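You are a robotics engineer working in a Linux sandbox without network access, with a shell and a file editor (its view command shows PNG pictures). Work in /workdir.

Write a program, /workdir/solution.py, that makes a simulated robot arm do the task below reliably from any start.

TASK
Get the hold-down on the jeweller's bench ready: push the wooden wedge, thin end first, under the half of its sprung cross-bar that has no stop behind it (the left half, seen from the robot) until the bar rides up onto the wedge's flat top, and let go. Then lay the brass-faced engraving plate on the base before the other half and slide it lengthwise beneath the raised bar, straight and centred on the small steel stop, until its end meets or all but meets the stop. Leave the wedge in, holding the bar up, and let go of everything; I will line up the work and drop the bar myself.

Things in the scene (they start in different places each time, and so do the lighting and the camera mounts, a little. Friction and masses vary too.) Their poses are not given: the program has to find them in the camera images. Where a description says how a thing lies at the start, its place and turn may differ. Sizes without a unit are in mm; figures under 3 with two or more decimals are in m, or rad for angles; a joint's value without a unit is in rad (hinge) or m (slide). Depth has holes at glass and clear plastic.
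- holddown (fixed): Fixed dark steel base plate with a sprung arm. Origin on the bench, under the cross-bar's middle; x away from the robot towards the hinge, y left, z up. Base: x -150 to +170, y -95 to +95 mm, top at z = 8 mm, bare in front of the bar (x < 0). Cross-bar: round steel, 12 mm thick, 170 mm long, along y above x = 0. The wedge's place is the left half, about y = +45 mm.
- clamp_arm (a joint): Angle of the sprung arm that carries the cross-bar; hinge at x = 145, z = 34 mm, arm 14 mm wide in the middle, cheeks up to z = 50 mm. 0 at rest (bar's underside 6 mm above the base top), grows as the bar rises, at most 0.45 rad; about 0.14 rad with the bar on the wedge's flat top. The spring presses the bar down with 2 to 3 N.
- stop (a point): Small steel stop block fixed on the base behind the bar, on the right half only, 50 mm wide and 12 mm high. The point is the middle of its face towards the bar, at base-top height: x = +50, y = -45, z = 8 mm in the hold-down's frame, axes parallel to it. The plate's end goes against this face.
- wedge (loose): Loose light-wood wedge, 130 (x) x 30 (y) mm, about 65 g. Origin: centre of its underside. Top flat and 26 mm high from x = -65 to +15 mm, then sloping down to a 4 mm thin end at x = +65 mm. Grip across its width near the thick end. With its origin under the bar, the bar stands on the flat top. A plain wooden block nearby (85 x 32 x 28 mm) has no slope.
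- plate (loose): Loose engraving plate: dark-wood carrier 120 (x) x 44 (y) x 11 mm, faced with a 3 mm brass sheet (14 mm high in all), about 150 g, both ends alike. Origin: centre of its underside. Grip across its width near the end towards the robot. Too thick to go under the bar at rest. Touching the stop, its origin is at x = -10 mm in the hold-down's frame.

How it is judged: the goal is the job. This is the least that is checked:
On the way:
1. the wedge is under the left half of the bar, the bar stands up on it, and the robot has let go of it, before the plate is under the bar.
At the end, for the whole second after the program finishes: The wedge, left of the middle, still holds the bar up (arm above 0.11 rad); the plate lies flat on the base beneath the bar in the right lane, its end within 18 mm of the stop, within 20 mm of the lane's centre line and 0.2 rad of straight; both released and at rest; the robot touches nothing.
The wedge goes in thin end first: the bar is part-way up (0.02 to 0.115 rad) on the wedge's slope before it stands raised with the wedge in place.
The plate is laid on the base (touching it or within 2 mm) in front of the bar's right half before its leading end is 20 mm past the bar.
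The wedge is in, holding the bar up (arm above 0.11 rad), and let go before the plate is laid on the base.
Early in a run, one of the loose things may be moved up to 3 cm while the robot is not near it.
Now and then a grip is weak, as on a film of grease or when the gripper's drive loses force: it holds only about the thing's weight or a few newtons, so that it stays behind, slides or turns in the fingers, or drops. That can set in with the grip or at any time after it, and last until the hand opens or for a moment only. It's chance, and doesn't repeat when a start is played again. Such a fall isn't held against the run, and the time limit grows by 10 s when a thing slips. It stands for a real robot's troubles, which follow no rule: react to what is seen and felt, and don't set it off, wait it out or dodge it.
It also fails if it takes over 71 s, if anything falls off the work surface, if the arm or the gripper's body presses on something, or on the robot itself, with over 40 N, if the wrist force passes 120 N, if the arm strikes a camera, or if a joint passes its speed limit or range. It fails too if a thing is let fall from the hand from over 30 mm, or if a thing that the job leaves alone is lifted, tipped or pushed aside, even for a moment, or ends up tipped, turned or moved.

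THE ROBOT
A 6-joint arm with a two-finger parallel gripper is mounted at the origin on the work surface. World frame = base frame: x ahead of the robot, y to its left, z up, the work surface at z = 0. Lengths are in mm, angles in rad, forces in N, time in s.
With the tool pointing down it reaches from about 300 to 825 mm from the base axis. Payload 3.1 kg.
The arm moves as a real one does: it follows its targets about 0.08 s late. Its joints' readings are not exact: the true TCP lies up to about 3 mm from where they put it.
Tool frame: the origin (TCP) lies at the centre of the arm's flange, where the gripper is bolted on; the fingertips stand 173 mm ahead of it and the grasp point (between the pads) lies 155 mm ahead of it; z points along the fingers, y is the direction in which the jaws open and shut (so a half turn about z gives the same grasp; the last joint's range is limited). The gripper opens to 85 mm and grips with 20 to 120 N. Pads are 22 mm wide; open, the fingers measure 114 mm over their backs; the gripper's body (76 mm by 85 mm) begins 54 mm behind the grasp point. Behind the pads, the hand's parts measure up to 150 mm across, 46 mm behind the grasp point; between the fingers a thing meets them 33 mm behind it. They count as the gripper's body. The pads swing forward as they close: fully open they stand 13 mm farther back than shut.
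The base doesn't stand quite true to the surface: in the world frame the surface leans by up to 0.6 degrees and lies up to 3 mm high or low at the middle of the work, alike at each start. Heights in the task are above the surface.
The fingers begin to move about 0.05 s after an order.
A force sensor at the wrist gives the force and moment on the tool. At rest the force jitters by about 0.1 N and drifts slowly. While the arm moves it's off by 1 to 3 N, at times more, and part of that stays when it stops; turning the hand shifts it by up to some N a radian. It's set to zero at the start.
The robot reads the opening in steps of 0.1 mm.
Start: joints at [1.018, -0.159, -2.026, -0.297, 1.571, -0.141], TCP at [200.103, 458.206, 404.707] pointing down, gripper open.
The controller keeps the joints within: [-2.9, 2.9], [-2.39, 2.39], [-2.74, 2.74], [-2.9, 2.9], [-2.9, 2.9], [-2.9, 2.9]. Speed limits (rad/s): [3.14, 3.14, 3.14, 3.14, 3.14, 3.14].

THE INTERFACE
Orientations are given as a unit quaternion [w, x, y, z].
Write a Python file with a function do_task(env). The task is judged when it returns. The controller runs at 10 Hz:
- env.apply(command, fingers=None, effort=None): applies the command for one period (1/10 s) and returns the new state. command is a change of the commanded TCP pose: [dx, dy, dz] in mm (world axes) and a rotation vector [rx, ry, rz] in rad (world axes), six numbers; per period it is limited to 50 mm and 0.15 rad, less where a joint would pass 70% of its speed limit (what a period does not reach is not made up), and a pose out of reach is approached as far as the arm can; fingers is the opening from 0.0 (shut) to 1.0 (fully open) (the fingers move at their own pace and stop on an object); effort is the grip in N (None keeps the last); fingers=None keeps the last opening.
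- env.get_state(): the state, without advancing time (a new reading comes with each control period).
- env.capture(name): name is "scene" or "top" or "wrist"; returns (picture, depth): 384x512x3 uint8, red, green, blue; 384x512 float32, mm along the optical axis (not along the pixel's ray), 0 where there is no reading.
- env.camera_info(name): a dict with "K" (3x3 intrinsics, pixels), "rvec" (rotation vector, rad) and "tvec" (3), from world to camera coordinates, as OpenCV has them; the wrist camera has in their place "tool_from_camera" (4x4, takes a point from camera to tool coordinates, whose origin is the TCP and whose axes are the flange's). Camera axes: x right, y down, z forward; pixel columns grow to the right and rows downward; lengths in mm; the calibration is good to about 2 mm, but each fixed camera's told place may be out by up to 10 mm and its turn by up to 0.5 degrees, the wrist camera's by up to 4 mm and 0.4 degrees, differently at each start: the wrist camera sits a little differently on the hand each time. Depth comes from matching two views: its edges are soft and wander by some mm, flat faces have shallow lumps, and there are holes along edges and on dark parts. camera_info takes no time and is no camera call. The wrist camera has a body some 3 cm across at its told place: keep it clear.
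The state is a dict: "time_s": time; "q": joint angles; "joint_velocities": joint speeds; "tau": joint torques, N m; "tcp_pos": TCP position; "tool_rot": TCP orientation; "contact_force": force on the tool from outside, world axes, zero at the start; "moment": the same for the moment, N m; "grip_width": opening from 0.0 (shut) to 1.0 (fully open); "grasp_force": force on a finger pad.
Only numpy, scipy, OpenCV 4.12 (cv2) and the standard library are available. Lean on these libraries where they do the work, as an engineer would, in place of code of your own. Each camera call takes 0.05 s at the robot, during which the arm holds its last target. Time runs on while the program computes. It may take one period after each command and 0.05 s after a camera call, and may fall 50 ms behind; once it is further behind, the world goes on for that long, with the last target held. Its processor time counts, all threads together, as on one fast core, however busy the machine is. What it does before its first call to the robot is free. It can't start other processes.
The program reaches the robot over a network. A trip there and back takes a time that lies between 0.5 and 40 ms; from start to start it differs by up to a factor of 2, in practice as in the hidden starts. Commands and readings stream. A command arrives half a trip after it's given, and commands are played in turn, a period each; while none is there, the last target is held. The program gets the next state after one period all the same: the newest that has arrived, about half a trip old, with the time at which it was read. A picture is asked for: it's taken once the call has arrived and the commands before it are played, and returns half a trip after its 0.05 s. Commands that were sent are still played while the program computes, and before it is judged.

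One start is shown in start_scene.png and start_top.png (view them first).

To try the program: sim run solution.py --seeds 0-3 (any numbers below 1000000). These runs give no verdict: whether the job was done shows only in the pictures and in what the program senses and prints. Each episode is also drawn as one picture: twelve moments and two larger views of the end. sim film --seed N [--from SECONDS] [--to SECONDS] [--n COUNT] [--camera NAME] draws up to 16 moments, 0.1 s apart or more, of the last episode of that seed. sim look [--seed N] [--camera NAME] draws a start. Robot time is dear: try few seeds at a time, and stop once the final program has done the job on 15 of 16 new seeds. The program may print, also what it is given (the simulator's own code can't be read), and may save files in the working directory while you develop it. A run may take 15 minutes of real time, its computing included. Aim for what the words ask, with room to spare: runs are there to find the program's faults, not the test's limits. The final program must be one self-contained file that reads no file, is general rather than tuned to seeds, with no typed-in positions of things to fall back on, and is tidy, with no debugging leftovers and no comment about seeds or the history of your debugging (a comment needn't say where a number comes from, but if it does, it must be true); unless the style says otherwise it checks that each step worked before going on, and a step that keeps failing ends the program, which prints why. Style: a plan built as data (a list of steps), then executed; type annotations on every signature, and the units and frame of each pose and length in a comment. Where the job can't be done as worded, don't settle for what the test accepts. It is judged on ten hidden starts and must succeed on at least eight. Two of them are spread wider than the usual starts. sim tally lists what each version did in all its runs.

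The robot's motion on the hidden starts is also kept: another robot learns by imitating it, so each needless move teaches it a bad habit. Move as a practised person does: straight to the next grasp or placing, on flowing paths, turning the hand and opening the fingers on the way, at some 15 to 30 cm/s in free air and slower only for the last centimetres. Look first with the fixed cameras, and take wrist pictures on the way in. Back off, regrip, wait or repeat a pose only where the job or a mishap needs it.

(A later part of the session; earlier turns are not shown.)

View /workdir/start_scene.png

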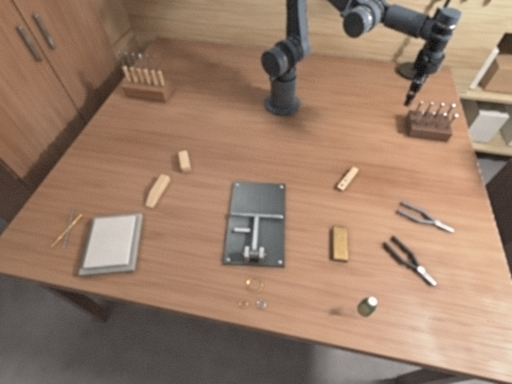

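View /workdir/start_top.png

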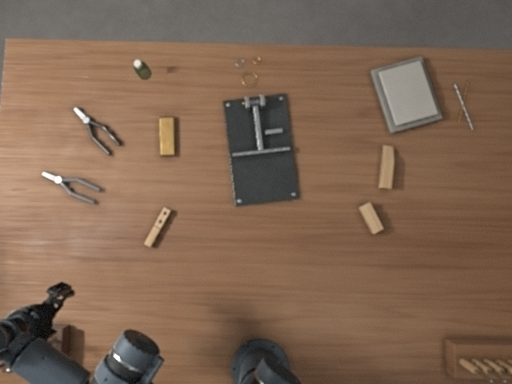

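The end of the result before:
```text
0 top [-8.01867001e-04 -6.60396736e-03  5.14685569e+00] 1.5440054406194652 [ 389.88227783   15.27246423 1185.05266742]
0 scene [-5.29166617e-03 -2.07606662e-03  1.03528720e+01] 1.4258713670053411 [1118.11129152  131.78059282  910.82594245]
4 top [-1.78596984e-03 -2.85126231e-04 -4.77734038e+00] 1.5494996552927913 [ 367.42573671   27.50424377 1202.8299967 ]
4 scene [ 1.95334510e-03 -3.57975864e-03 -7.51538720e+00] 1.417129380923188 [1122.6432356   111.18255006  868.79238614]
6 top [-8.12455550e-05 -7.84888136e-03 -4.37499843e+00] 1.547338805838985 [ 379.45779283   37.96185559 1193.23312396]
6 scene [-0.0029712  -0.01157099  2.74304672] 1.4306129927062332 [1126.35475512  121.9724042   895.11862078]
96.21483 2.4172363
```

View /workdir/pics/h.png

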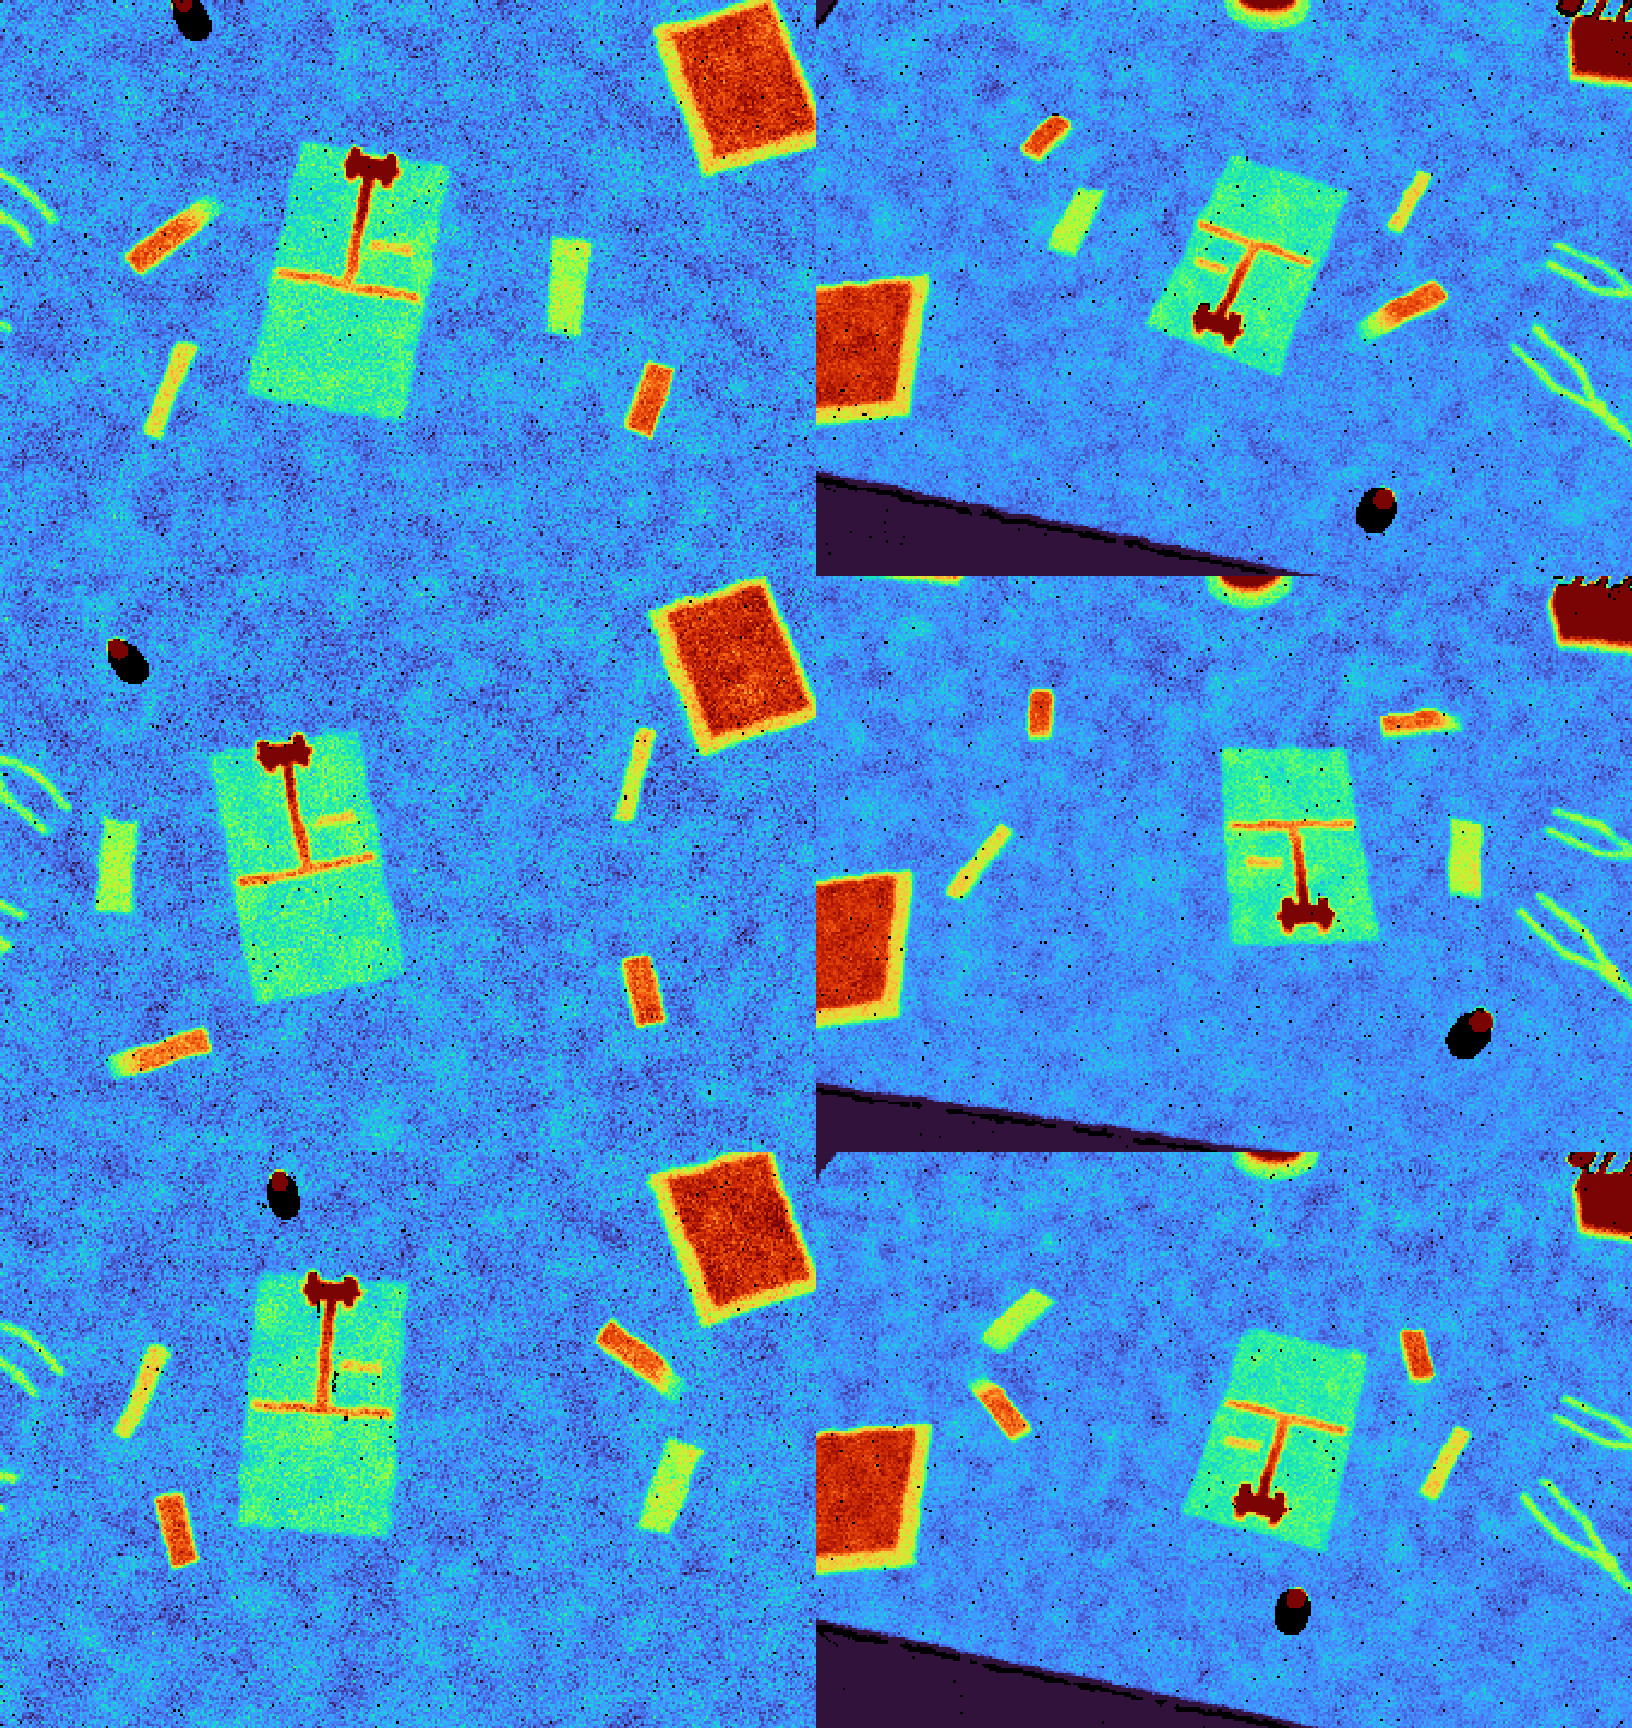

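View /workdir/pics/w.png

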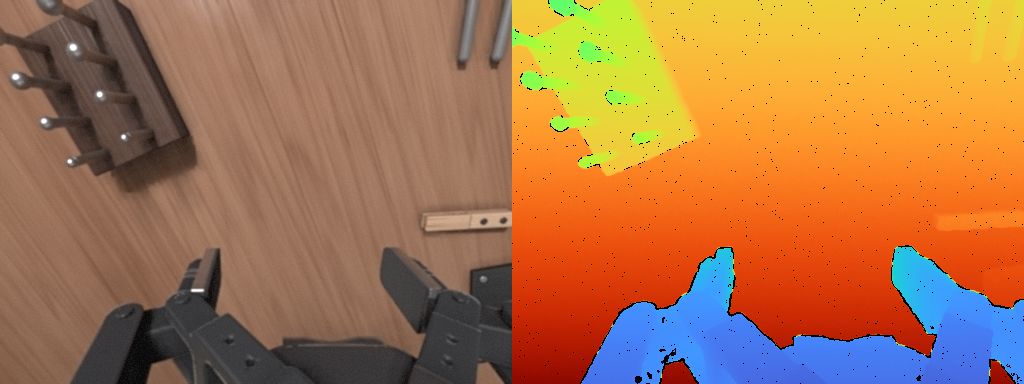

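```bash
cd /workdir; cat > view3.py <<'E'
import pickle,cv2,numpy as np
from scipy.spatial.transform import Rotation as Ro
ims=[]
for k in range(12):
    d=pickle.load(open(f'data/s{k}.pkl','rb')); dep=d['wrist'][1];info=d['wrist_info'];K=info['K'];T=info['tool_from_camera']
    v,u=np.indices(dep.shape)
    p=np.stack([(u-K[0,2])/K[0,0]*dep,(v-K[1,2])/K[1,1]*dep,dep],-1)@T[:3,:3].T+T[:3,3]
    s=d['state'];R=Ro.from_quat(s['tool_rot'],scalar_first=True).as_matrix()
    W=p@R.T+s['tcp_pos'];m=(dep>0)&(abs(W[...,2])<12)
    for i in range(4):
        c=np.linalg.lstsq(np.c_[W[m][:,:2]-s['tcp_pos'][:2],np.ones(m.sum())],W[m][:,2],rcond=None)[0]
        h=W[...,2]-(W[...,:2]-s['tcp_pos'][:2])@c[:2]-c[2]; m&=abs(h)<3
    q=p[(dep>0)&(p[...,2]<200)&(p[...,2]>125)]
    o=[]
    for sg in (1,-1):
        f=q[q[:,1]*sg>0]; top=np.percentile(f[:,2],98); g=f[(f[:,2]>top-22)&(f[:,2]<top-5)]
        o+=[top,np.percentile(g[:,0],90),np.percentile(g[:,1]*sg,15)*sg]
    print(k,T[:3,3].round(1),np.round(o,1),'plane',c.round(4),h[m].std().round(2),s['tcp_pos'].round(1),K[0,0].round(1))
    if k<4:
        im=np.zeros((400,1000,3),np.uint8);q=p[(dep>0)&(p[...,2]<200)]
        for a in q: 
            y=int((a[2]-90)*4)
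            if 0<=y<400:
                x=int(a[1]*4+320); 
                if 0<=x<640: im[y,x]=255
                x=int(a[0]*4+800)
                if 640<=x<1000: im[y,x]=(0,255,0) if a[1]>0 else (0,0,255)
        ims.append(im)
cv2.imwrite('pics/f.png',np.vstack(ims))
E
python3 view3.py
```

View /workdir/pics/f.png

```text
0 [ 76.  -21.1  31.4] [168.4   8.3  44.  166.9   8.2 -41.2] plane [-0.006  -0.0158 -5.9386] 0.78 [199.5 456.8 399.5] 273.6
1 [ 76.  -21.1  31.4] [167.7  11.2  42.7 174.1  11.2 -42.4] plane [-2.20000e-03 -1.68000e-02 -1.00246e+01] 0.74 [199.5 456.8 399.5] 273.6
2 [ 76.  -21.1  31.4] [166.5   7.4  43.  167.5   7.9 -42. ] plane [ 2.6000e-03 -1.8000e-02 -6.2772e+00] 0.78 [199.5 456.8 399.5] 273.6
3 [ 76.  -21.1  31.4] [168.7  10.6  42.7 179.    5.9 -43.1] plane [-3.9000e-03 -1.7400e-02 -5.1427e+00] 0.78 [199.5 456.8 399.5] 273.6
4 [ 76.  -21.1  31.4] [166.1   9.1  39.9 169.7   9.  -45.2] plane [-2.5000e-03 -1.7800e-02 -5.8447e+00] 0.78 [199.5 456.8 399.5] 273.6
5 [ 76.  -21.1  31.4] [166.8  10.4  44.  173.9   9.8 -41.5] plane [-3.2000e-03 -1.7900e-02 -4.6743e+00] 0.78 [199.5 456.8 399.5] 273.6
6 [ 76.  -21.1  31.4] [165.6  13.   43.6 168.4  13.4 -41.2] plane [ 3.0000e-04 -1.6400e-02 -8.7466e+00] 0.77 [199.5 456.8 399.5] 273.6
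7 [ 76.  -21.1  31.4] [166.2  10.5  41.4 169.8  10.3 -43.7] plane [-9.0000e-04 -2.0900e-02 -6.0898e+00] 0.79 [199.5 456.8 399.5] 273.6
8 [ 76.  -21.1  31.4] [165.3   9.3  41.1 181.1   3.5 -44.6] plane [ 2.5000e-03 -1.9400e-02 -5.6901e+00] 0.78 [199.5 456.8 399.5] 273.6
9 [ 76.  -21.1  31.4] [167.9   7.   43.9 171.6   7.2 -41.3] plane [ 4.3000e-03 -1.9700e-02 -8.5197e+00] 0.77 [199.5 456.8 399.5] 273.6
10 [ 76.  -21.1  31.4] [166.8   8.1  40.3 172.2   7.8 -45. ] plane [-3.3000e-03 -1.4600e-02 -9.4643e+00] 0.75 [199.5 456.8 399.5] 273.6
11 [ 76.  -21.1  31.4] [168.   10.1  44.5 177.5   6.4 -41.3] plane [ 2.5000e-03 -1.3500e-02 -6.9833e+00] 0.78 [199.5 456.8 399.5] 273.6
```

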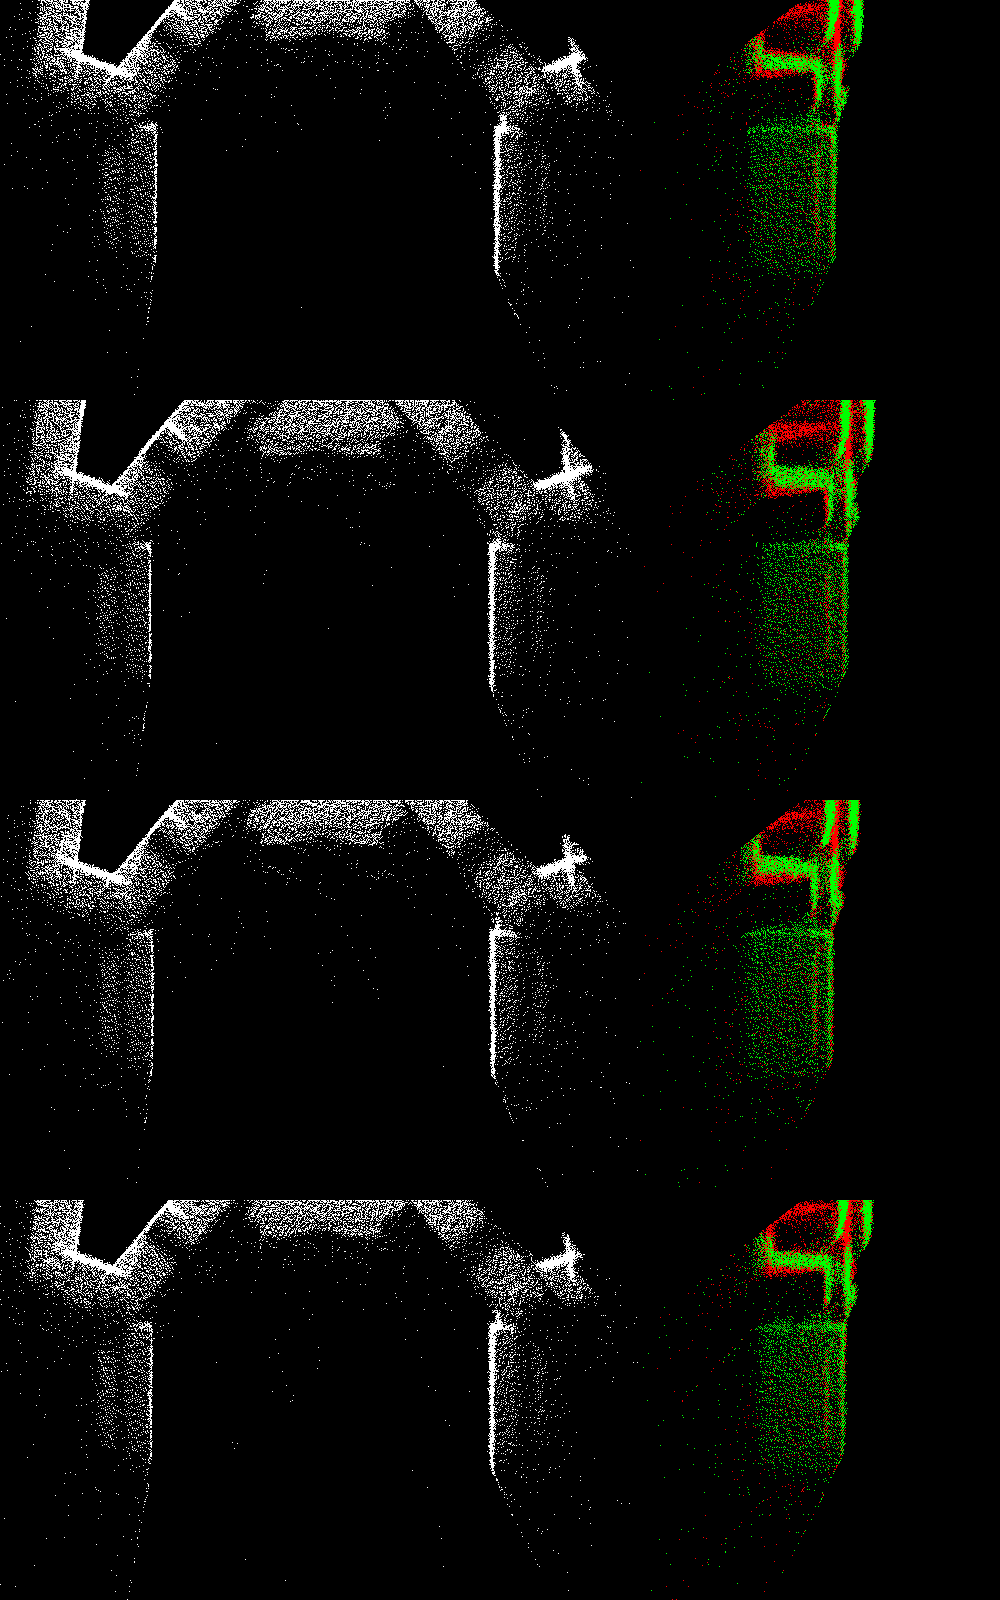

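```bash
cd /workdir; cat > view4.py <<'E'
import pickle,cv2,numpy as np
from scipy.spatial.transform import Rotation as Ro
O=[]
for k in range(12):
    d=pickle.load(open(f'data/s{k}.pkl','rb')); dep=d['wrist'][1];info=d['wrist_info'];K=info['K'];T=info['tool_from_camera']
    v,u=np.indices(dep.shape)
    p=np.stack([(u-K[0,2])/K[0,0]*dep,(v-K[1,2])/K[1,1]*dep,dep],-1)@T[:3,:3].T+T[:3,3]
    p=p[dep>0]
    s=d['state'];R=Ro.from_quat(s['tool_rot'],scalar_first=True).as_matrix()
    W=p@R.T+s['tcp_pos'];m=(abs(W[...,2])<12)
    for i in range(4):
        c=np.linalg.lstsq(np.c_[W[m][:,:2]-s['tcp_pos'][:2],np.ones(m.sum())],W[m][:,2],rcond=None)[0]
        h=W[...,2]-(W[...,:2]-s['tcp_pos'][:2])@c[:2]-c[2]; m&=abs(h)<3
    q=p[(abs(p[:,0])<18)&(abs(abs(p[:,1])-44)<9)&(p[:,2]>130)&(p[:,2]<152)]
    L,Rr=q[q[:,1]>0],q[q[:,1]<0]
    front=np.percentile(q[:,0],85)
    f=lambda a:np.median(a[(a[:,0]<front-3)&(a[:,0]>front-18),1])
    yl,yr=f(L),f(Rr); y0=(yl+yr)/2
    a=p[(p[:,0]<front-2)&(p[:,0]>front-18)&(abs(abs(p[:,1]-y0)-43)<2.5)&(p[:,2]>114)&(p[:,2]<150)]
    z0=np.percentile(a[:,2],8)
    b=p[(p[:,0]<front+2)&(p[:,0]>front-18)&(abs(abs(p[:,1]-y0)-42.5)<1.5)&(p[:,2]>114)&(p[:,2]<175)]
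    O.append([front,yl,yr,y0,z0,*np.percentile(b[:,2],[5,50,95]),c[2],c[2]+z0,len(a)]);print(k,np.round(O[-1],1))
print(np.mean(O,0).round(2),np.std(O,0).round(2))
E
python3 view4.py
```

```text
0 [ 8.300e+00  4.420e+01 -4.140e+01  1.400e+00  1.209e+02  1.216e+02
  1.350e+02  1.550e+02 -5.900e+00  1.150e+02  1.904e+03]
1 [ 1.120e+01  4.290e+01 -4.250e+01  2.000e-01  1.259e+02  1.194e+02
  1.389e+02  1.588e+02 -1.000e+01  1.159e+02  1.458e+03]
2 [ 7.700e+00  4.320e+01 -4.210e+01  6.000e-01  1.222e+02  1.216e+02
  1.355e+02  1.558e+02 -6.300e+00  1.160e+02  1.710e+03]
3 [ 1.070e+01  4.300e+01 -4.240e+01  3.000e-01  1.209e+02  1.213e+02
  1.349e+02  1.544e+02 -5.100e+00  1.157e+02  1.887e+03]
4 [   9.1   40.1  -45.1   -2.5  122.   121.9  135.   154.9   -5.8  116.1
 1800. ]
5 [ 1.030e+01  4.430e+01 -4.150e+01  1.400e+00  1.192e+02  1.203e+02
  1.335e+02  1.535e+02 -4.700e+00  1.145e+02  2.035e+03]
6 [ 1.310e+01  4.390e+01 -4.150e+01  1.200e+00  1.242e+02  1.203e+02
  1.370e+02  1.576e+02 -8.700e+00  1.154e+02  1.574e+03]
7 [ 1.050e+01  4.170e+01 -4.370e+01 -1.000e+00  1.218e+02  1.219e+02
  1.356e+02  1.548e+02 -6.100e+00  1.157e+02  1.725e+03]
8 [ 9.500e+00  4.140e+01 -4.390e+01 -1.300e+00  1.214e+02  1.211e+02
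  1.346e+02  1.548e+02 -5.700e+00  1.157e+02  1.841e+03]
9 [ 7.100e+00  4.400e+01 -4.160e+01  1.200e+00  1.237e+02  1.207e+02
  1.368e+02  1.569e+02 -8.500e+00  1.152e+02  1.513e+03]
10 [   8.    40.7  -44.9   -2.1  124.8  120.5  137.4  158.    -9.5  115.3
 1499. ]
11 [ 1.020e+01  4.470e+01 -4.120e+01  1.700e+00  1.215e+02  1.221e+02
  1.359e+02  1.553e+02 -7.000e+00  1.146e+02  1.805e+03]
[ 9.65000e+00  4.28300e+01 -4.26500e+01  9.00000e-02  1.22370e+02
  1.21070e+02  1.35840e+02  1.55820e+02 -6.95000e+00  1.15420e+02
  1.72925e+03] [  1.63   1.45   1.34   1.39   1.84   0.78   1.39   1.55   1.71   0.51
 175.59]
```

```bash
cd /workdir; cat > solution.py <<'E'
"""Prop the hold-down's bar up with the wedge, then slide the plate under it to the stop.

Units are mm, rad, N and s throughout. Frames:
  world      the robot's base frame, as its joint readings give it
  bench      x and y as in the world frame, z the height above the measured work surface
  hold-down  origin on the bench under the bar's middle, x towards the hinge, y left, z up
  thing      origin in the middle of its underside, x along it (to the wedge's thin end), z up
  tool       origin on the flange, z along the fingers, y across the jaws, camera on the +x side
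A pose is a 4x4 matrix that takes points from a body's frame to the frame named beside it.
"""
from __future__ import annotations

from dataclasses import dataclass
from typing import Any, Callable, Sequence

import cv2
import numpy as np
from scipy.optimize import least_squares
from scipy.spatial.transform import Rotation
from scipy.special import expit

Array = np.ndarray

# The hold-down (mm, hold-down frame).
BASE_MIDDLE_X = 10.0
BASE_HALF = (160.0, 95.0)
BASE_TOP = 8.0
BAR_RADIUS = 6.0
BAR_TOP_RAISED = 43.5          # the bar's top is at 46 on the wedge's flat, at 26 at rest
LAY_GAP = 16.0                 # from a thing's leading end to the bar's axis as it is laid down

# The hand (mm, tool frame).
FULL_OPENING = 85.0
GRASP_Z = 155.0
PAD_HALF_WIDTH = 11.0
OPEN_PAD_TOP_Z = 122.5
FINGER_THICKNESS = 14.5
ARM_SIDE_OFFSET = 70.0         # from the base axis to the plane that the arm moves in
WRIST_RANGE = 2.82             # rad, last joint
GRIP_FORCE = 70.0              # N

# Motion (mm/s, mm/s^2; heights in mm, bench frame).
PERIOD = 0.1                   # s
TRAVEL_SPEED = 280.0
CARRY_SPEED = 230.0
NEAR_SPEED = 110.0
LOOK_SPEED = 50.0
SLIDE_SPEED = 70.0
CREEP_SPEED = 10.0
ACCELERATION = 700.0
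TURN_RADIUS = 200.0            # mm of path that one rad of turning counts for
LOOK_HEIGHT = 105.0            # of the fingertips
CLUTTER_HEIGHT = 70.0          # anything seen above this is the robot or out of the way

# Forces (N).
TOUCH_FORCE = 4.0
BLOCKED_FORCE = 25.0

CELL = 4.0                     # mm, height-map grid
MAX_ATTEMPTS = 4               # per step


@dataclass(frozen=True)
class Thing:
    """A loose thing and where it has to go."""
    name: str
    length: float                      # mm
    width: float                       # mm
    profile_x: tuple[float, ...]       # mm, thing frame: corners of its top's outline ...
    profile_z: tuple[float, ...]       # ... and the heights there
    ends_alike: bool
    grip_x: float                      # mm, thing frame: middle of the pads
    tip_z: float                       # mm, thing frame: height of the fingertips
    lane_y: float                      # mm, hold-down frame
    goal_x: float                      # mm, hold-down frame: its origin when it is home
    meets_stop: bool
    tolerance: tuple[float, float, float]   # when home: mm along, mm across, rad of turn

    def top(self, x: Array) -> Array:
        """Height of the top (mm) at x (mm), thing frame."""
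        return np.interp(x, self.profile_x, self.profile_z)


WEDGE = Thing("wedge", 130.0, 30.0, (-65.0, 15.0, 65.0), (26.0, 26.0, 4.0), False,
              grip_x=-45.0, tip_z=6.0, lane_y=45.0, goal_x=2.0, meets_stop=False,
              tolerance=(10.0, 12.0, 0.2))
PLATE = Thing("plate", 120.0, 44.0, (-60.0, 60.0), (14.0, 14.0), True,
              grip_x=-36.0, tip_z=3.0, lane_y=-45.0, goal_x=-10.0, meets_stop=True,
              tolerance=(6.0, 6.0, 0.08))


class Mishap(Exception):
    """A step did not work; the message says why."""


# ---------------------------------------------------------------- geometry

def pose_of(position: Sequence[float], rotvec: Sequence[float] = (0.0, 0.0, 0.0)) -> Array:
    """Pose from a position (mm) and a rotation vector (rad)."""
    pose = np.eye(4)
    pose[:3, :3] = cv2.Rodrigues(np.array(rotvec, dtype=float))[0]
    pose[:3, 3] = position
    return pose


def flat_pose(x: float, y: float, yaw: float, z: float = 0.0) -> Array:
    """Level pose at x, y, z (mm), turned by yaw (rad)."""
    return pose_of((x, y, z), (0.0, 0.0, yaw))


def raised(pose: Array, height: float) -> Array:
    """The pose moved up by height (mm) in its parent frame."""
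    return pose_of((0.0, 0.0, height)) @ pose


def yaw_of(pose: Array) -> float:
    """Heading (rad) of the pose's x axis."""
    return float(np.arctan2(pose[1, 0], pose[0, 0]))


def wrap(angle: float) -> float:
    """The angle (rad) brought within half a turn of zero."""
    return (angle + np.pi) % (2.0 * np.pi) - np.pi


def moved(pose: Array, points: Array) -> Array:
    """Points (mm) taken from the pose's own frame to its parent frame."""
    return points @ pose[:3, :3].T + pose[:3, 3]


def local(pose: Array, points: Array) -> Array:
    """Points (mm) taken from the pose's parent frame to its own frame."""
    return (points - pose[:3, 3]) @ pose[:3, :3]


def outside(points: Array, half: Sequence[float], middle_x: float = 0.0) -> Array:
    """How far (mm) points lie outside a rectangle in their frame's x-y plane; negative inside."""
    return np.maximum(np.abs(points[..., 0] - middle_x) - half[0], np.abs(points[..., 1]) - half[1])


def thinned(points: Array, count: int) -> Array:
    """At most count of the points, evenly picked."""
    return points if len(points) <= count else points[np.linspace(0, len(points) - 1, count, dtype=int)]


def fingertip_z(opening: float) -> float:
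    """The fingertips' z (mm, tool frame) at an opening (mm)."""
    return 173.0 - 13.0 * (opening / FULL_OPENING) ** 2.5


def grip_of(thing: Thing) -> Array:
    """Pose of the tool in the thing's frame when it holds the thing."""
    return pose_of((thing.grip_x, 0.0, thing.tip_z + fingertip_z(thing.width)), (np.pi, 0.0, 0.0))


# ---------------------------------------------------------------- seeing

@dataclass(frozen=True)
class View:
    """One depth picture."""
    points: Array      # mm, bench frame
    eye: Array         # mm, bench frame: the camera's centre
    bench: Array       # pose of the bench frame in the world, as this picture has it


def camera_points(depth: Array, intrinsics: Array, stride: int) -> Array:
    """An image of points (mm, camera frame) from every stride-th pixel; z is 0 in the holes."""
    rows, columns = np.mgrid[0:depth.shape[0]:stride, 0:depth.shape[1]:stride]
    z = depth[::stride, ::stride]
    return np.dstack([(columns - intrinsics[0, 2]) / intrinsics[0, 0] * z,
                      (rows - intrinsics[1, 2]) / intrinsics[1, 1] * z, z])


def wrist_camera_shift(points: Array) -> Array:
    """Correction (mm, tool frame) to the wrist camera's told place, from its view of the open pads."""
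    x, y, z = points.T
    pads = points[(np.abs(x) < 18.0) & (np.abs(np.abs(y) - 44.0) < 9.0) & (z > 130.0) & (z < 152.0)]
    front = np.percentile(pads[:, 0], 85)
    faces = pads[np.abs(pads[:, 0] - front + 10.5) < 7.5, 1]
    middle = (np.median(faces[faces > 0]) + np.median(faces[faces < 0])) / 2.0
    on_face = (np.abs(x - front + 10.0) < 8.0) & (np.abs(np.abs(y - middle) - 43.0) < 2.5)
    top = np.percentile(z[on_face & (z > 114.0) & (z < 150.0)], 8)
    return np.clip([PAD_HALF_WIDTH - 1.0 - front, -middle, OPEN_PAD_TOP_Z - top], -4.0, 4.0)


def levelled(points: Array, eye: Array, holddown: Array | None) -> View:
    """Fit the work surface to points (mm, world) and express them, and the eye, above it."""
    sample = thinned(points[np.abs(points[:, 2]) < 35.0], 5000)
    if holddown is not None:
        edge = outside(local(holddown, sample), BASE_HALF, BASE_MIDDLE_X)
        sample = (sample - np.outer(edge < 0.0, (0.0, 0.0, BASE_TOP)))[np.abs(edge) > 15.0]
    if len(sample) < 200:
        raise Mishap("the work surface is not in view")
    design = np.column_stack([sample[:, :2] - eye[:2], np.ones(len(sample))])
    plane = np.array([0.0, 0.0, np.median(sample[:, 2])])
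    for band in (10.0, 6.0, 4.0, 3.0, 2.5):
        near = np.abs(sample[:, 2] - design @ plane) < band
        plane = np.linalg.lstsq(design[near], sample[near, 2], rcond=None)[0]
    bench = pose_of((eye[0], eye[1], plane[2]), (plane[1], -plane[0], 0.0)) @ pose_of((-eye[0], -eye[1], 0.0))
    return View(local(bench, points), local(bench, eye), bench)


def height_map(points: Array, corner: Array, size: Array) -> Array:
    """Mean height per cell of the area from corner (mm) over size (mm); rows run along x."""
    shape = np.ceil(size / CELL).astype(int)
    cells = np.floor((points[:, :2] - corner) / CELL).astype(int)
    inside = np.all((cells >= 0) & (cells < shape), axis=1)
    index = np.ravel_multi_index(cells[inside].T, shape)
    total, count = (np.bincount(index, weights, shape.prod()).reshape(shape).astype(np.float32)
                    for weights in (points[inside, 2], None))
    filled = cv2.blur(total, (3, 3)) / np.maximum(cv2.blur(count, (3, 3)), 0.1)
    return np.where(count > 0, total / np.maximum(count, 1.0), filled)


def best_matches(points: Array, relief: Callable[[Array], Array], half: Sequence[float],
                 centre: Array, reach: Array, yaws: Array, count: int) -> list[Array]:
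    """Level poses (bench frame) within reach (mm) of centre (mm) where a relief fits the points best.

    relief gives the height (mm) at points of the body's frame; it is compared over the
    rectangle of half-sizes half (mm).
    """
    radius = int(np.ceil(np.hypot(*half) / CELL))
    corner = centre - reach - radius * CELL
    heights = height_map(points, corner, 2.0 * (reach + radius * CELL) + CELL)
    grid = np.dstack([*np.mgrid[-radius:radius + 1, -radius:radius + 1] * CELL,
                      np.zeros((2 * radius + 1,) * 2)])
    errors = []
    for yaw in yaws:
        cells = local(flat_pose(0.0, 0.0, yaw), grid)
        window = (outside(cells, half) < 0.0).astype(np.float32)
        template = relief(cells).astype(np.float32) * window
        errors.append((cv2.matchTemplate(heights ** 2, window, cv2.TM_CCORR)
                       - 2.0 * cv2.matchTemplate(heights, template, cv2.TM_CCORR))
                      / np.sum(template ** 2) + 1.0)
    errors = np.array(errors)
    poses: list[Array] = []
    while len(poses) < count:
        turn, row, column = np.unravel_index(np.argmin(errors), errors.shape)
        if errors[turn, row, column] > 0.7:
            break
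        x, y = corner + (np.array([row, column]) + radius + 0.5) * CELL
        poses.append(flat_pose(x, y, yaws[turn]))
        errors[:, max(row - 10, 0):row + 11, max(column - 10, 0):column + 11] = np.inf
    return poses


def on_fittings(points: Array) -> Array:
    """Which points (mm, hold-down frame) lie on the bar, its arm, the hinge or the stop."""
    x, y = points[..., 0], points[..., 1]
    return (((np.abs(x) < 11.0) & (np.abs(y) < 92.0))
            | ((x > 0.0) & (x < 170.0) & (np.abs(y) < np.where(x > 115.0, 45.0, 13.0)))
            | ((x > 49.0) & (x < 72.0) & (np.abs(y - PLATE.lane_y) < 30.0)))


def find_holddown(view: View) -> Array:
    """Search a fixed camera's view for the hold-down; returns its pose (bench frame)."""
    def relief(cells: Array) -> Array:
        """The base with the bar across it, about the base's middle."""
        bar = outside(cells, (BAR_RADIUS, 85.0), -BASE_MIDDLE_X) < 0.0
        return BASE_TOP * (outside(cells, BASE_HALF) < 0.0) + 4.0 * bar

    low = np.minimum(view.points, (np.inf, np.inf, BASE_TOP + 4.0))
    matches = best_matches(low, relief, np.add(BASE_HALF, 16.0), np.array([570.0, 0.0]),
                           np.array([250.0, 350.0]), np.arange(-0.8, 0.81, 0.1), 1)
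    if not matches:
        raise Mishap("the hold-down is not in view")
    return fit_holddown(view, matches[0] @ pose_of((-BASE_MIDDLE_X, 0.0, 0.0)))


def fit_holddown(view: View, guess: Array) -> Array:
    """Refine the hold-down's pose (bench frame) on the edges of its base."""
    def residuals(shift: Array, points: Array, softness: float) -> Array:
        """Heights (mm) over those of the base shifted by x, y (mm) and a turn (rad)."""
        edge = outside(local(flat_pose(*shift), points), BASE_HALF, BASE_MIDDLE_X)
        return points[:, 2] - BASE_TOP * expit(-edge / softness)

    low = view.points[np.abs(view.points[:, 2] - BASE_TOP / 2.0) < 7.5]
    pose = guess
    for softness, band in ((5.0, 30.0), (1.2, 8.0)):
        points = local(pose, low)
        points = thinned(points[np.abs(outside(points, BASE_HALF, BASE_MIDDLE_X)) < band], 2000)
        if len(points) < 200:
            raise Mishap("too little of the hold-down's base is in view")
        fit = least_squares(residuals, np.zeros(3), args=(points, softness), x_scale=(1.0, 1.0, 0.01),
                            loss="soft_l1", f_scale=2.0, ftol=1e-4, max_nfev=12)
        pose = pose @ flat_pose(*fit.x)
    if np.median(np.abs(fit.fun)) > 2.0:
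        raise Mishap("the hold-down's base is not where it was seen before")
    return pose


def fit_thing(points: Array, eye: Array, thing: Thing, guess: Array) -> tuple[Array, float]:
    """Refine a thing's pose on points seen from eye (all in one frame, mm).

    Returns the pose and the share of the top's points that miss it, in the thing's worst third.
    """
    half = (thing.length / 2.0, thing.width / 2.0)

    def seen_from(pose: Array, cloud: Array) -> Array:
        """Points in the thing's frame; those below its underside are drawn up along their rays."""
        cloud, origin = local(pose, cloud), local(pose, eye)
        return origin + (cloud - origin) * (origin[2] / (origin[2] - np.minimum(cloud[:, 2:], 0.0)))

    def residuals(shift: Array, start: Array, cloud: Array, softness: float) -> Array:
        """Heights (mm) over those of the thing moved from start by shift (mm, rotation vector)."""
        cloud = seen_from(start @ pose_of(shift[:3], shift[3:]), cloud)
        return cloud[:, 2] - thing.top(cloud[:, 0]) * expit(-outside(cloud, half) / softness)

    pose = guess
    points = points[outside(seen_from(pose, points), half) < 30.0]
    for softness, band, scale in ((2.0, 14.0, 6.0), (1.0, 7.0, 2.0)):
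        near = thinned(points[outside(seen_from(pose, points), half) < band], 900)
        if len(near) < 100:
            return pose, 1.0
        shift = least_squares(residuals, np.zeros(6), args=(pose, near, softness), loss="cauchy",
                              f_scale=scale, x_scale=(1.0, 1.0, 1.0, 0.03, 0.02, 0.02),
                              ftol=1e-3, max_nfev=12).x
        pose = pose @ pose_of(shift[:3], shift[3:])
    top = seen_from(pose, points)
    top = top[outside(top, half) < -4.0]
    misses = np.abs(top[:, 2] - thing.top(top[:, 0])) > 4.5
    thirds = np.digitize(top[:, 0], (-thing.length / 6.0, thing.length / 6.0))
    shares = [misses[thirds == third].mean() for third in range(3) if np.sum(thirds == third) >= 12]
    return pose, float(max(shares)) if len(shares) >= 2 else 1.0


def find_thing(view: View, thing: Thing, holddown: Array, near: Array | None = None) -> Array:
    """Search for a thing, near a pose or all over the bench; returns its pose (bench frame)."""
    points = view.points[view.points[:, 2] < CLUTTER_HEIGHT]
    if near is None:
        centre, reach = np.array([520.0, 0.0]), np.array([320.0, 520.0])
        yaws = np.arange(0.0, np.pi if thing.ends_alike else 2.0 * np.pi, np.pi / 18.0)
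    else:
        centre, reach = near[:2, 3], np.array([56.0, 56.0])
        yaws = yaw_of(near) + np.arange(-0.6, 0.61, 0.15)
        points = points[np.all(np.abs(points[:, :2] - centre) < 150.0, axis=1)]
    points = points[~on_fittings(local(holddown, points))]
    floor = BASE_TOP * (outside(local(holddown, points), BASE_HALF, BASE_MIDDLE_X) < 0.0)
    half = np.array([thing.length, thing.width]) / 2.0
    matches = best_matches(points - np.outer(floor, (0.0, 0.0, 1.0)),
                           lambda cells: thing.top(cells[..., 0]) * (outside(cells, half) < 0.0),
                           half + 8.0, centre, reach, yaws, 3)
    for match in matches:
        on_base = outside(local(holddown, match[:3, 3]), BASE_HALF, BASE_MIDDLE_X) < 0.0
        pose, misses = fit_thing(points, view.eye, thing, raised(match, BASE_TOP * on_base))
        if misses < 0.25 and pose[2, 3] > -4.0:
            if thing.ends_alike and pose[:3, 0] @ holddown[:3, 0] < 0.0:
                pose = pose @ flat_pose(0.0, 0.0, np.pi)
            return pose
    raise Mishap(f"the {thing.name} is not to be seen lying the right way up")


def bar_top(view: View, holddown: Array) -> float:
    """Height (mm, bench frame) of the cross-bar's top; 0 if the bar is not in view."""
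    points = local(holddown, view.points)
    points = points[(outside(points, (BAR_RADIUS, 80.0)) < 0.0) & (np.abs(points[:, 1]) > 12.0)]
    return float(np.percentile(points[:, 2], 75)) if len(points) > 20 else 0.0
E
cat > t1.py <<'E'
import pickle,time,cv2,numpy as np
cv2.setNumThreads(1)
from solution import *
for k in range(12):
    d=pickle.load(open(f'data/s{k}.pkl','rb'))
    for n in ('top','scene'):
        t=time.process_time()
        i=d[n+'_info'];P=camera_points(d[n][1],i['K'],1);P=P[P[...,2]>0]
        T=np.linalg.inv(pose_of(i['tvec'],i['rvec']));v=levelled(moved(T,P),T[:3,3],None)
        t1=time.process_time();hd=find_holddown(v);t2=time.process_time()
        o=''
        for th in (WEDGE,PLATE):
            try:
                p=find_thing(v,th,hd);m=fit_thing(v.points,v.eye,th,p)[1]
                o+=f' {th.name} {p[:3,3].round(0)} {yaw_of(p):.2f} tilt {p[2,:2].round(2)} m{m:.2f}'
                if th is WEDGE:o+=f' q6 {wrap(np.arctan2(p[1,3],p[0,3])-.12-yaw_of(p)):.2f}'
            except Mishap as e:o+=str(e)
        print(k,n,hd[:2,3].round(0),round(yaw_of(hd),3),round(bar_top(v,hd),1),o,f'{t1-t:.2f} {t2-t1:.2f} {time.process_time()-t2:.2f}')
E
OMP_NUM_THREADS=1 OPENBLAS_NUM_THREADS=1 python3 t1.py
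```

```text
0 top [552.  67.] -0.199 24.4  wedge [620. 280.   1.] -0.90 tilt [0.   0.12] m0.11 q6 1.20 plate [ 551. -199.    0.] -0.12 tilt [ 0.01 -0.02] m0.09 0.03 0.07 0.17
0 scene [540.  70.] -0.198 23.3  wedge [602. 285.   2.] -0.91 tilt [ 0.04 -0.09] m0.08 q6 1.23 plate [ 538. -197.    0.] -0.09 tilt [ 0.01 -0.02] m0.03 0.01 0.06 0.16
1 top [553.  48.] -0.165 24.2  wedge [ 443. -340.    2.] 2.37 tilt [-0.01  0.08] m0.10 q6 -3.14 plate [417. 322.   0.] 0.04 tilt [0.01 0.01] m0.15 0.01 0.06 0.16
1 scene [553.  49.] -0.166 22.3  wedge [ 446. -340.    2.] 2.35 tilt [0.  0.2] m0.11 q6 -3.12 plate [416. 324.  -0.] 0.01 tilt [-0.01 -0.01] m0.07 0.01 0.06 0.19
2 top [572. -15.] -0.164 24.2  wedge [ 466. -194.    0.] 0.75 tilt [-0.   -0.06] m0.11 q6 -1.27 plate [576. 192.   0.] -0.75 tilt [-0.02 -0.03] m0.11 0.01 0.06 0.16
2 scene [560.  -6.] -0.167 23.3  wedge [ 434. -201.    3.] -2.36 tilt [ 0.09 -0.08] m0.25 q6 1.80 plate [563. 201.   0.] -0.75 tilt [ 0.   -0.05] m0.02 0.01 0.06 0.17
3 top [509.  46.] 0.029 24.2  wedge [586. 336.   1.] 1.24 tilt [-0.01 -0.04] m0.13 q6 -0.84 plate [453. 353.   0.] -0.02 tilt [-0.01  0.01] m0.09 0.01 0.06 0.16
3 scene [508.  54.] 0.037 22.4  wedge [583. 344.   1.] 1.21 tilt [-0.    0.11] m0.07 q6 -0.80 plate [447. 360.   1.] 0.01 tilt [ 0.02 -0.01] m0.03 0.01 0.06 0.16
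4 top [536. 141.] 0.177 24.3  wedge [315. 324.  -0.] 1.87 tilt [ 0.01 -0.04] m0.06 q6 -1.19 plate [549. 378.  -0.] -0.05 tilt [-0.01  0.01] m0.06 0.01 0.06 0.16
4 scene [547. 129.] 0.179 23.7  wedge [326. 312.   1.] 1.85 tilt [0.02 0.11] m0.02 q6 -1.21 plate [558. 366.   1.] -0.07 tilt [0.01 0.01] m0.03 0.01 0.05 0.16
5 top [536.  47.] -0.039 23.4  wedge [ 403. -216.    1.] -0.28 tilt [-0.01 -0.09] m0.09 q6 -0.33 plate [ 629. -183.    1.] 0.25 tilt [-0.   -0.03] m0.09 0.01 0.06 0.16
5 scene [544.  53.] -0.051 23.3  wedge [ 404. -208.    2.] -0.26 tilt [ 0.08 -0.1 ] m0.11 q6 -0.34 plate [ 638. -176.    0.] 0.24 tilt [-0.01  0.01] m0.03 0.01 0.06 0.18
6 top [576. 103.] -0.085 24.3  wedge [ 629. -297.    1.] -2.25 tilt [-0.01  0.07] m0.19 q6 1.69 plate [ 473. -323.    0.] -0.40 tilt [0.01 0.  ] m0.11 0.01 0.06 0.16
6 scene [577. 101.] -0.084 23.2  wedge [ 635. -298.    0.] -2.25 tilt [ 0.   -0.03] m0.02 q6 1.69 plate [ 481. -327.    0.] -0.39 tilt [-0.01 -0.07] m0.03 0.01 0.06 0.17
7 top [508.  47.] -0.093 24.1  wedge [458. 231.   2.] -0.72 tilt [0.01 0.06] m0.11 q6 1.07 plate [540. 352.   0.] -0.14 tilt [-0.   -0.01] m0.08 0.01 0.06 0.16
7 scene [502.  57.] -0.115 23.2  wedge [447. 246.   2.] -0.72 tilt [ 0.05 -0.1 ] m0.25 q6 1.11 plate [539. 361.  -0.] -0.12 tilt [0.01 0.  ] m0.03 0.01 0.06 0.16
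8 top [559.  32.] 0.111 24.3  wedge [542. 224.   1.] -2.63 tilt [ 0.02 -0.09] m0.10 q6 2.90 plate [487. 393.   0.] -0.39 tilt [0.03 0.02] m0.12 0.01 0.06 0.16
8 scene [567.  37.] 0.114 24.2  wedge [548. 226.   1.] -2.65 tilt [ 0.  -0.1] m0.01 q6 2.92 plate [494. 396.  -0.] -0.38 tilt [-0. -0.] m0.02 0.01 0.06 0.15
9 top [456. -74.] -0.18 23.5  wedge [576. 170.   1.] 2.12 tilt [-0.01 -0.07] m0.20 q6 -1.95 plate [ 405. -365.    1.] -0.01 tilt [ 0.01 -0.03] m0.08 0.01 0.06 0.16
9 scene [459. -79.] -0.177 23.5  wedge [577. 167.   1.] 2.05 tilt [0.01 0.15] m0.03 q6 -1.89 plate [ 409. -371.    2.] 0.05 tilt [-0.01  0.05] m0.12 0.01 0.05 0.15
10 top [542. -40.] -0.145 24.2  wedge [582. 209.   1.] -2.09 tilt [0.01 0.02] m0.14 q6 2.31 plate [360. 239.   0.] -0.02 tilt [-0.01 -0.03] m0.07 0.01 0.06 0.16
10 scene [547. -29.] -0.152 23.2  wedge [585. 216.   1.] -2.08 tilt [-0.   -0.11] m0.06 q6 2.32 plate [367. 249.   1.] 0.01 tilt [ 0.   -0.03] m0.05 0.01 0.06 0.17
11 top [553.  46.] 0.108 23.7  wedge [ 551. -158.    1.] -1.82 tilt [-0.02  0.04] m0.15 q6 1.42 plate [ 350. -316.    0.] -0.38 tilt [-0.02 -0.05] m0.11 0.01 0.06 0.16
11 scene [538.  50.] 0.116 22.6  wedge [ 535. -154.    1.] -1.84 tilt [-0.01 -0.09] m0.02 q6 1.44 plate [ 333. -312.    0.] -0.38 tilt [0.04 0.19] m0.13 0.01 0.05 0.16
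```

```bash
cd /workdir; python3 - <<'E'
s=open('solution.py').read()
s=s.replace('''    Returns the pose and the share of the top's points that miss it, in the thing's worst third.''','''    Returns the pose and the misfit: the top's mean height error (mm) in its worst quarter.''')
s=s.replace('''            return pose, 1.0
''','''            return pose, np.inf
''')
a=s.index("    misses = np.abs(top");b=s.index("def find_thing")
s=s[:a]+'''    errors = np.minimum(np.abs(top[:, 2] - thing.top(top[:, 0])), 15.0)
    quarters = np.digitize(top[:, 0], np.array([-0.25, 0.0, 0.25]) * thing.length)
    misfits = [errors[quarters == quarter].mean() for quarter in range(4) if np.sum(quarters == quarter) >= 10]
    return pose, float(max(misfits)) if len(misfits) >= 3 else np.inf


'''+s[b:]
s=s.replace("pose, misses = fit_thing","pose, misfit = fit_thing").replace("if misses < 0.25 and","if misfit < MAX_MISFIT and")
s=s.replace("MAX_ATTEMPTS = 4 ","MAX_MISFIT = 4.2               # mm, between a thing's top and the depth picture\nMAX_ATTEMPTS = 4 ")
open('solution.py','w').write(s)
E
cat > t2.py <<'E'
import pickle,cv2,numpy as np
from solution import *
import solution
d=pickle.load(open(f'data/s2.pkl','rb'));n='scene'
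i=d[n+'_info'];P=camera_points(d[n][1],i['K'],1);P=P[P[...,2]>0]
T=np.linalg.inv(pose_of(i['tvec'],i['rvec']));v=levelled(moved(T,P),T[:3,3],None)
hd=find_holddown(v)
f=solution.fit_thing
def g(*a):
    r=f(*a);print(a[3][:3,3],yaw_of(a[3]),r[0][:3,3],yaw_of(r[0]),r[1]);return r
solution.fit_thing=g
find_thing(v,WEDGE,hd)
p=local(flat_pose(454,-185,.75),v.points);p=p[(abs(p[:,1])<10)&(abs(p[:,0])<100)]
print([ (x,round(float(p[abs(p[:,0]-x)<5,2].mean()),1)) for x in range(-90,95,10)])
E
python3 t2.py; OMP_NUM_THREADS=1 OPENBLAS_NUM_THREADS=1 python3 t1.py | cut -c1-190
```

```text
[ 426. -206.    0.] -2.443460952792061 [ 433.63007783 -200.97392006    2.56471495] -2.355906908859539 3.4553415307036244
[(-90, 2.8), (-80, 10.6), (-70, 20.4), (-60, 26.1), (-50, 26.6), (-40, 26.8), (-30, 26.7), (-20, 26.2), (-10, 26.7), (0, 26.1), (10, 25.7), (20, 22.3), (30, 19.2), (40, 14.2), (50, 10.9), (60, 6.5), (70, 1.9), (80, 0.8), (90, 0.8)]
0 top [552.  67.] -0.199 24.4  wedge [620. 280.   1.] -0.90 tilt [0.   0.12] m2.15 q6 1.20 plate [ 551. -199.    0.] -0.12 tilt [ 0.01 -0.02] m2.31 0.02 0.07 0.17
0 scene [540.  70.] -0.198 23.3  wedge [602. 285.   2.] -0.91 tilt [ 0.04 -0.09] m1.90 q6 1.23 plate [ 538. -197.    0.] -0.09 tilt [ 0.01 -0.02] m1.74 0.01 0.06 0.17
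1 top [553.  48.] -0.165 24.2  wedge [ 443. -340.    2.] 2.37 tilt [-0.01  0.08] m2.35 q6 -3.14 plate [417. 322.   0.] 0.04 tilt [0.01 0.01] m2.64 0.01 0.06 0.17
1 scene [553.  49.] -0.166 22.3  wedge [ 446. -340.    2.] 2.35 tilt [0.  0.2] m2.13 q6 -3.12 plate [416. 324.  -0.] 0.01 tilt [-0.01 -0.01] m1.77 0.01 0.06 0.19
2 top [572. -15.] -0.164 24.2  wedge [ 466. -194.    0.] 0.75 tilt [-0.   -0.06] m2.46 q6 -1.27 plate [576. 192.   0.] -0.75 tilt [-0.02 -0.03] m2.22 0.01 0.06 0.15
2 scene [560.  -6.] -0.167 23.3  wedge [ 434. -201.    3.] -2.36 tilt [ 0.09 -0.08] m3.61 q6 1.80 plate [563. 201.   0.] -0.75 tilt [ 0.   -0.05] m1.60 0.01 0.06 0.17
3 top [509.  46.] 0.029 24.2  wedge [586. 336.   1.] 1.24 tilt [-0.01 -0.04] m2.35 q6 -0.84 plate [453. 353.   0.] -0.02 tilt [-0.01  0.01] m2.17 0.01 0.07 0.18
3 scene [508.  54.] 0.037 22.4  wedge [583. 344.   1.] 1.21 tilt [-0.    0.11] m1.90 q6 -0.80 plate [447. 360.   1.] 0.01 tilt [ 0.02 -0.01] m1.76 0.01 0.06 0.17
4 top [536. 141.] 0.177 24.3  wedge [315. 324.  -0.] 1.87 tilt [ 0.01 -0.04] m1.87 q6 -1.19 plate [549. 378.  -0.] -0.05 tilt [-0.01  0.01] m2.22 0.02 0.06 0.18
4 scene [547. 129.] 0.179 23.7  wedge [326. 312.   1.] 1.85 tilt [0.02 0.11] m1.79 q6 -1.21 plate [558. 366.   1.] -0.07 tilt [0.01 0.01] m1.49 0.01 0.07 0.18
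5 top [536.  47.] -0.039 23.4  wedge [ 403. -216.    1.] -0.28 tilt [-0.01 -0.09] m1.99 q6 -0.33 plate [ 629. -183.    1.] 0.25 tilt [-0.   -0.03] m2.10 0.01 0.06 0.19
5 scene [544.  53.] -0.051 23.3  wedge [ 404. -208.    2.] -0.26 tilt [ 0.08 -0.1 ] m2.50 q6 -0.34 plate [ 638. -176.    0.] 0.24 tilt [-0.01  0.01] m1.53 0.01 0.06 0.19
6 top [576. 103.] -0.085 24.3  wedge [ 629. -297.    1.] -2.25 tilt [-0.01  0.07] m2.76 q6 1.69 plate [ 473. -323.    0.] -0.40 tilt [0.01 0.  ] m2.23 0.01 0.06 0.18
6 scene [577. 101.] -0.084 23.2  wedge [ 635. -298.    0.] -2.25 tilt [ 0.   -0.03] m2.11 q6 1.69 plate [ 481. -327.    0.] -0.39 tilt [-0.01 -0.07] m1.67 0.01 0.06 0.18
7 top [508.  47.] -0.093 24.1  wedge [458. 231.   2.] -0.72 tilt [0.01 0.06] m2.45 q6 1.07 plate [540. 352.   0.] -0.14 tilt [-0.   -0.01] m2.16 0.01 0.06 0.18
7 scene [502.  57.] -0.115 23.2  wedge [447. 246.   2.] -0.72 tilt [ 0.05 -0.1 ] m2.99 q6 1.11 plate [539. 361.  -0.] -0.12 tilt [0.01 0.  ] m1.49 0.01 0.07 0.17
8 top [559.  32.] 0.111 24.3  wedge [542. 224.   1.] -2.63 tilt [ 0.02 -0.09] m2.43 q6 2.90 plate [487. 393.   0.] -0.39 tilt [0.03 0.02] m2.16 0.01 0.06 0.18
8 scene [567.  37.] 0.114 24.2  wedge [548. 226.   1.] -2.65 tilt [ 0.  -0.1] m1.44 q6 2.92 plate [494. 396.  -0.] -0.38 tilt [-0. -0.] m1.58 0.01 0.06 0.17
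9 top [456. -74.] -0.18 23.5  wedge [576. 170.   1.] 2.12 tilt [-0.01 -0.07] m2.88 q6 -1.95 plate [ 405. -365.    1.] -0.01 tilt [ 0.01 -0.03] m2.19 0.01 0.06 0.17
9 scene [459. -79.] -0.177 23.5  wedge [577. 167.   1.] 2.05 tilt [0.01 0.15] m1.68 q6 -1.89 plate [ 409. -371.    2.] 0.05 tilt [-0.01  0.05] m2.18 0.01 0.06 0.16
10 top [542. -40.] -0.145 24.2  wedge [582. 209.   1.] -2.09 tilt [0.01 0.02] m2.53 q6 2.31 plate [360. 239.   0.] -0.02 tilt [-0.01 -0.03] m2.05 0.01 0.06 0.17
10 scene [547. -29.] -0.152 23.2  wedge [585. 216.   1.] -2.08 tilt [-0.   -0.11] m2.36 q6 2.32 plate [367. 249.   1.] 0.01 tilt [ 0.   -0.03] m1.61 0.01 0.06 0.18
11 top [553.  46.] 0.108 23.7  wedge [ 551. -158.    1.] -1.82 tilt [-0.02  0.04] m2.62 q6 1.42 plate [ 350. -316.    0.] -0.38 tilt [-0.02 -0.05] m2.11 0.01 0.06 0.17
11 scene [538.  50.] 0.116 22.6  wedge [ 535. -154.    1.] -1.84 tilt [-0.01 -0.09] m1.55 q6 1.44 plate [ 333. -312.    0.] -0.38 tilt [0.04 0.19] m2.82 0.01 0.07 0.17
```

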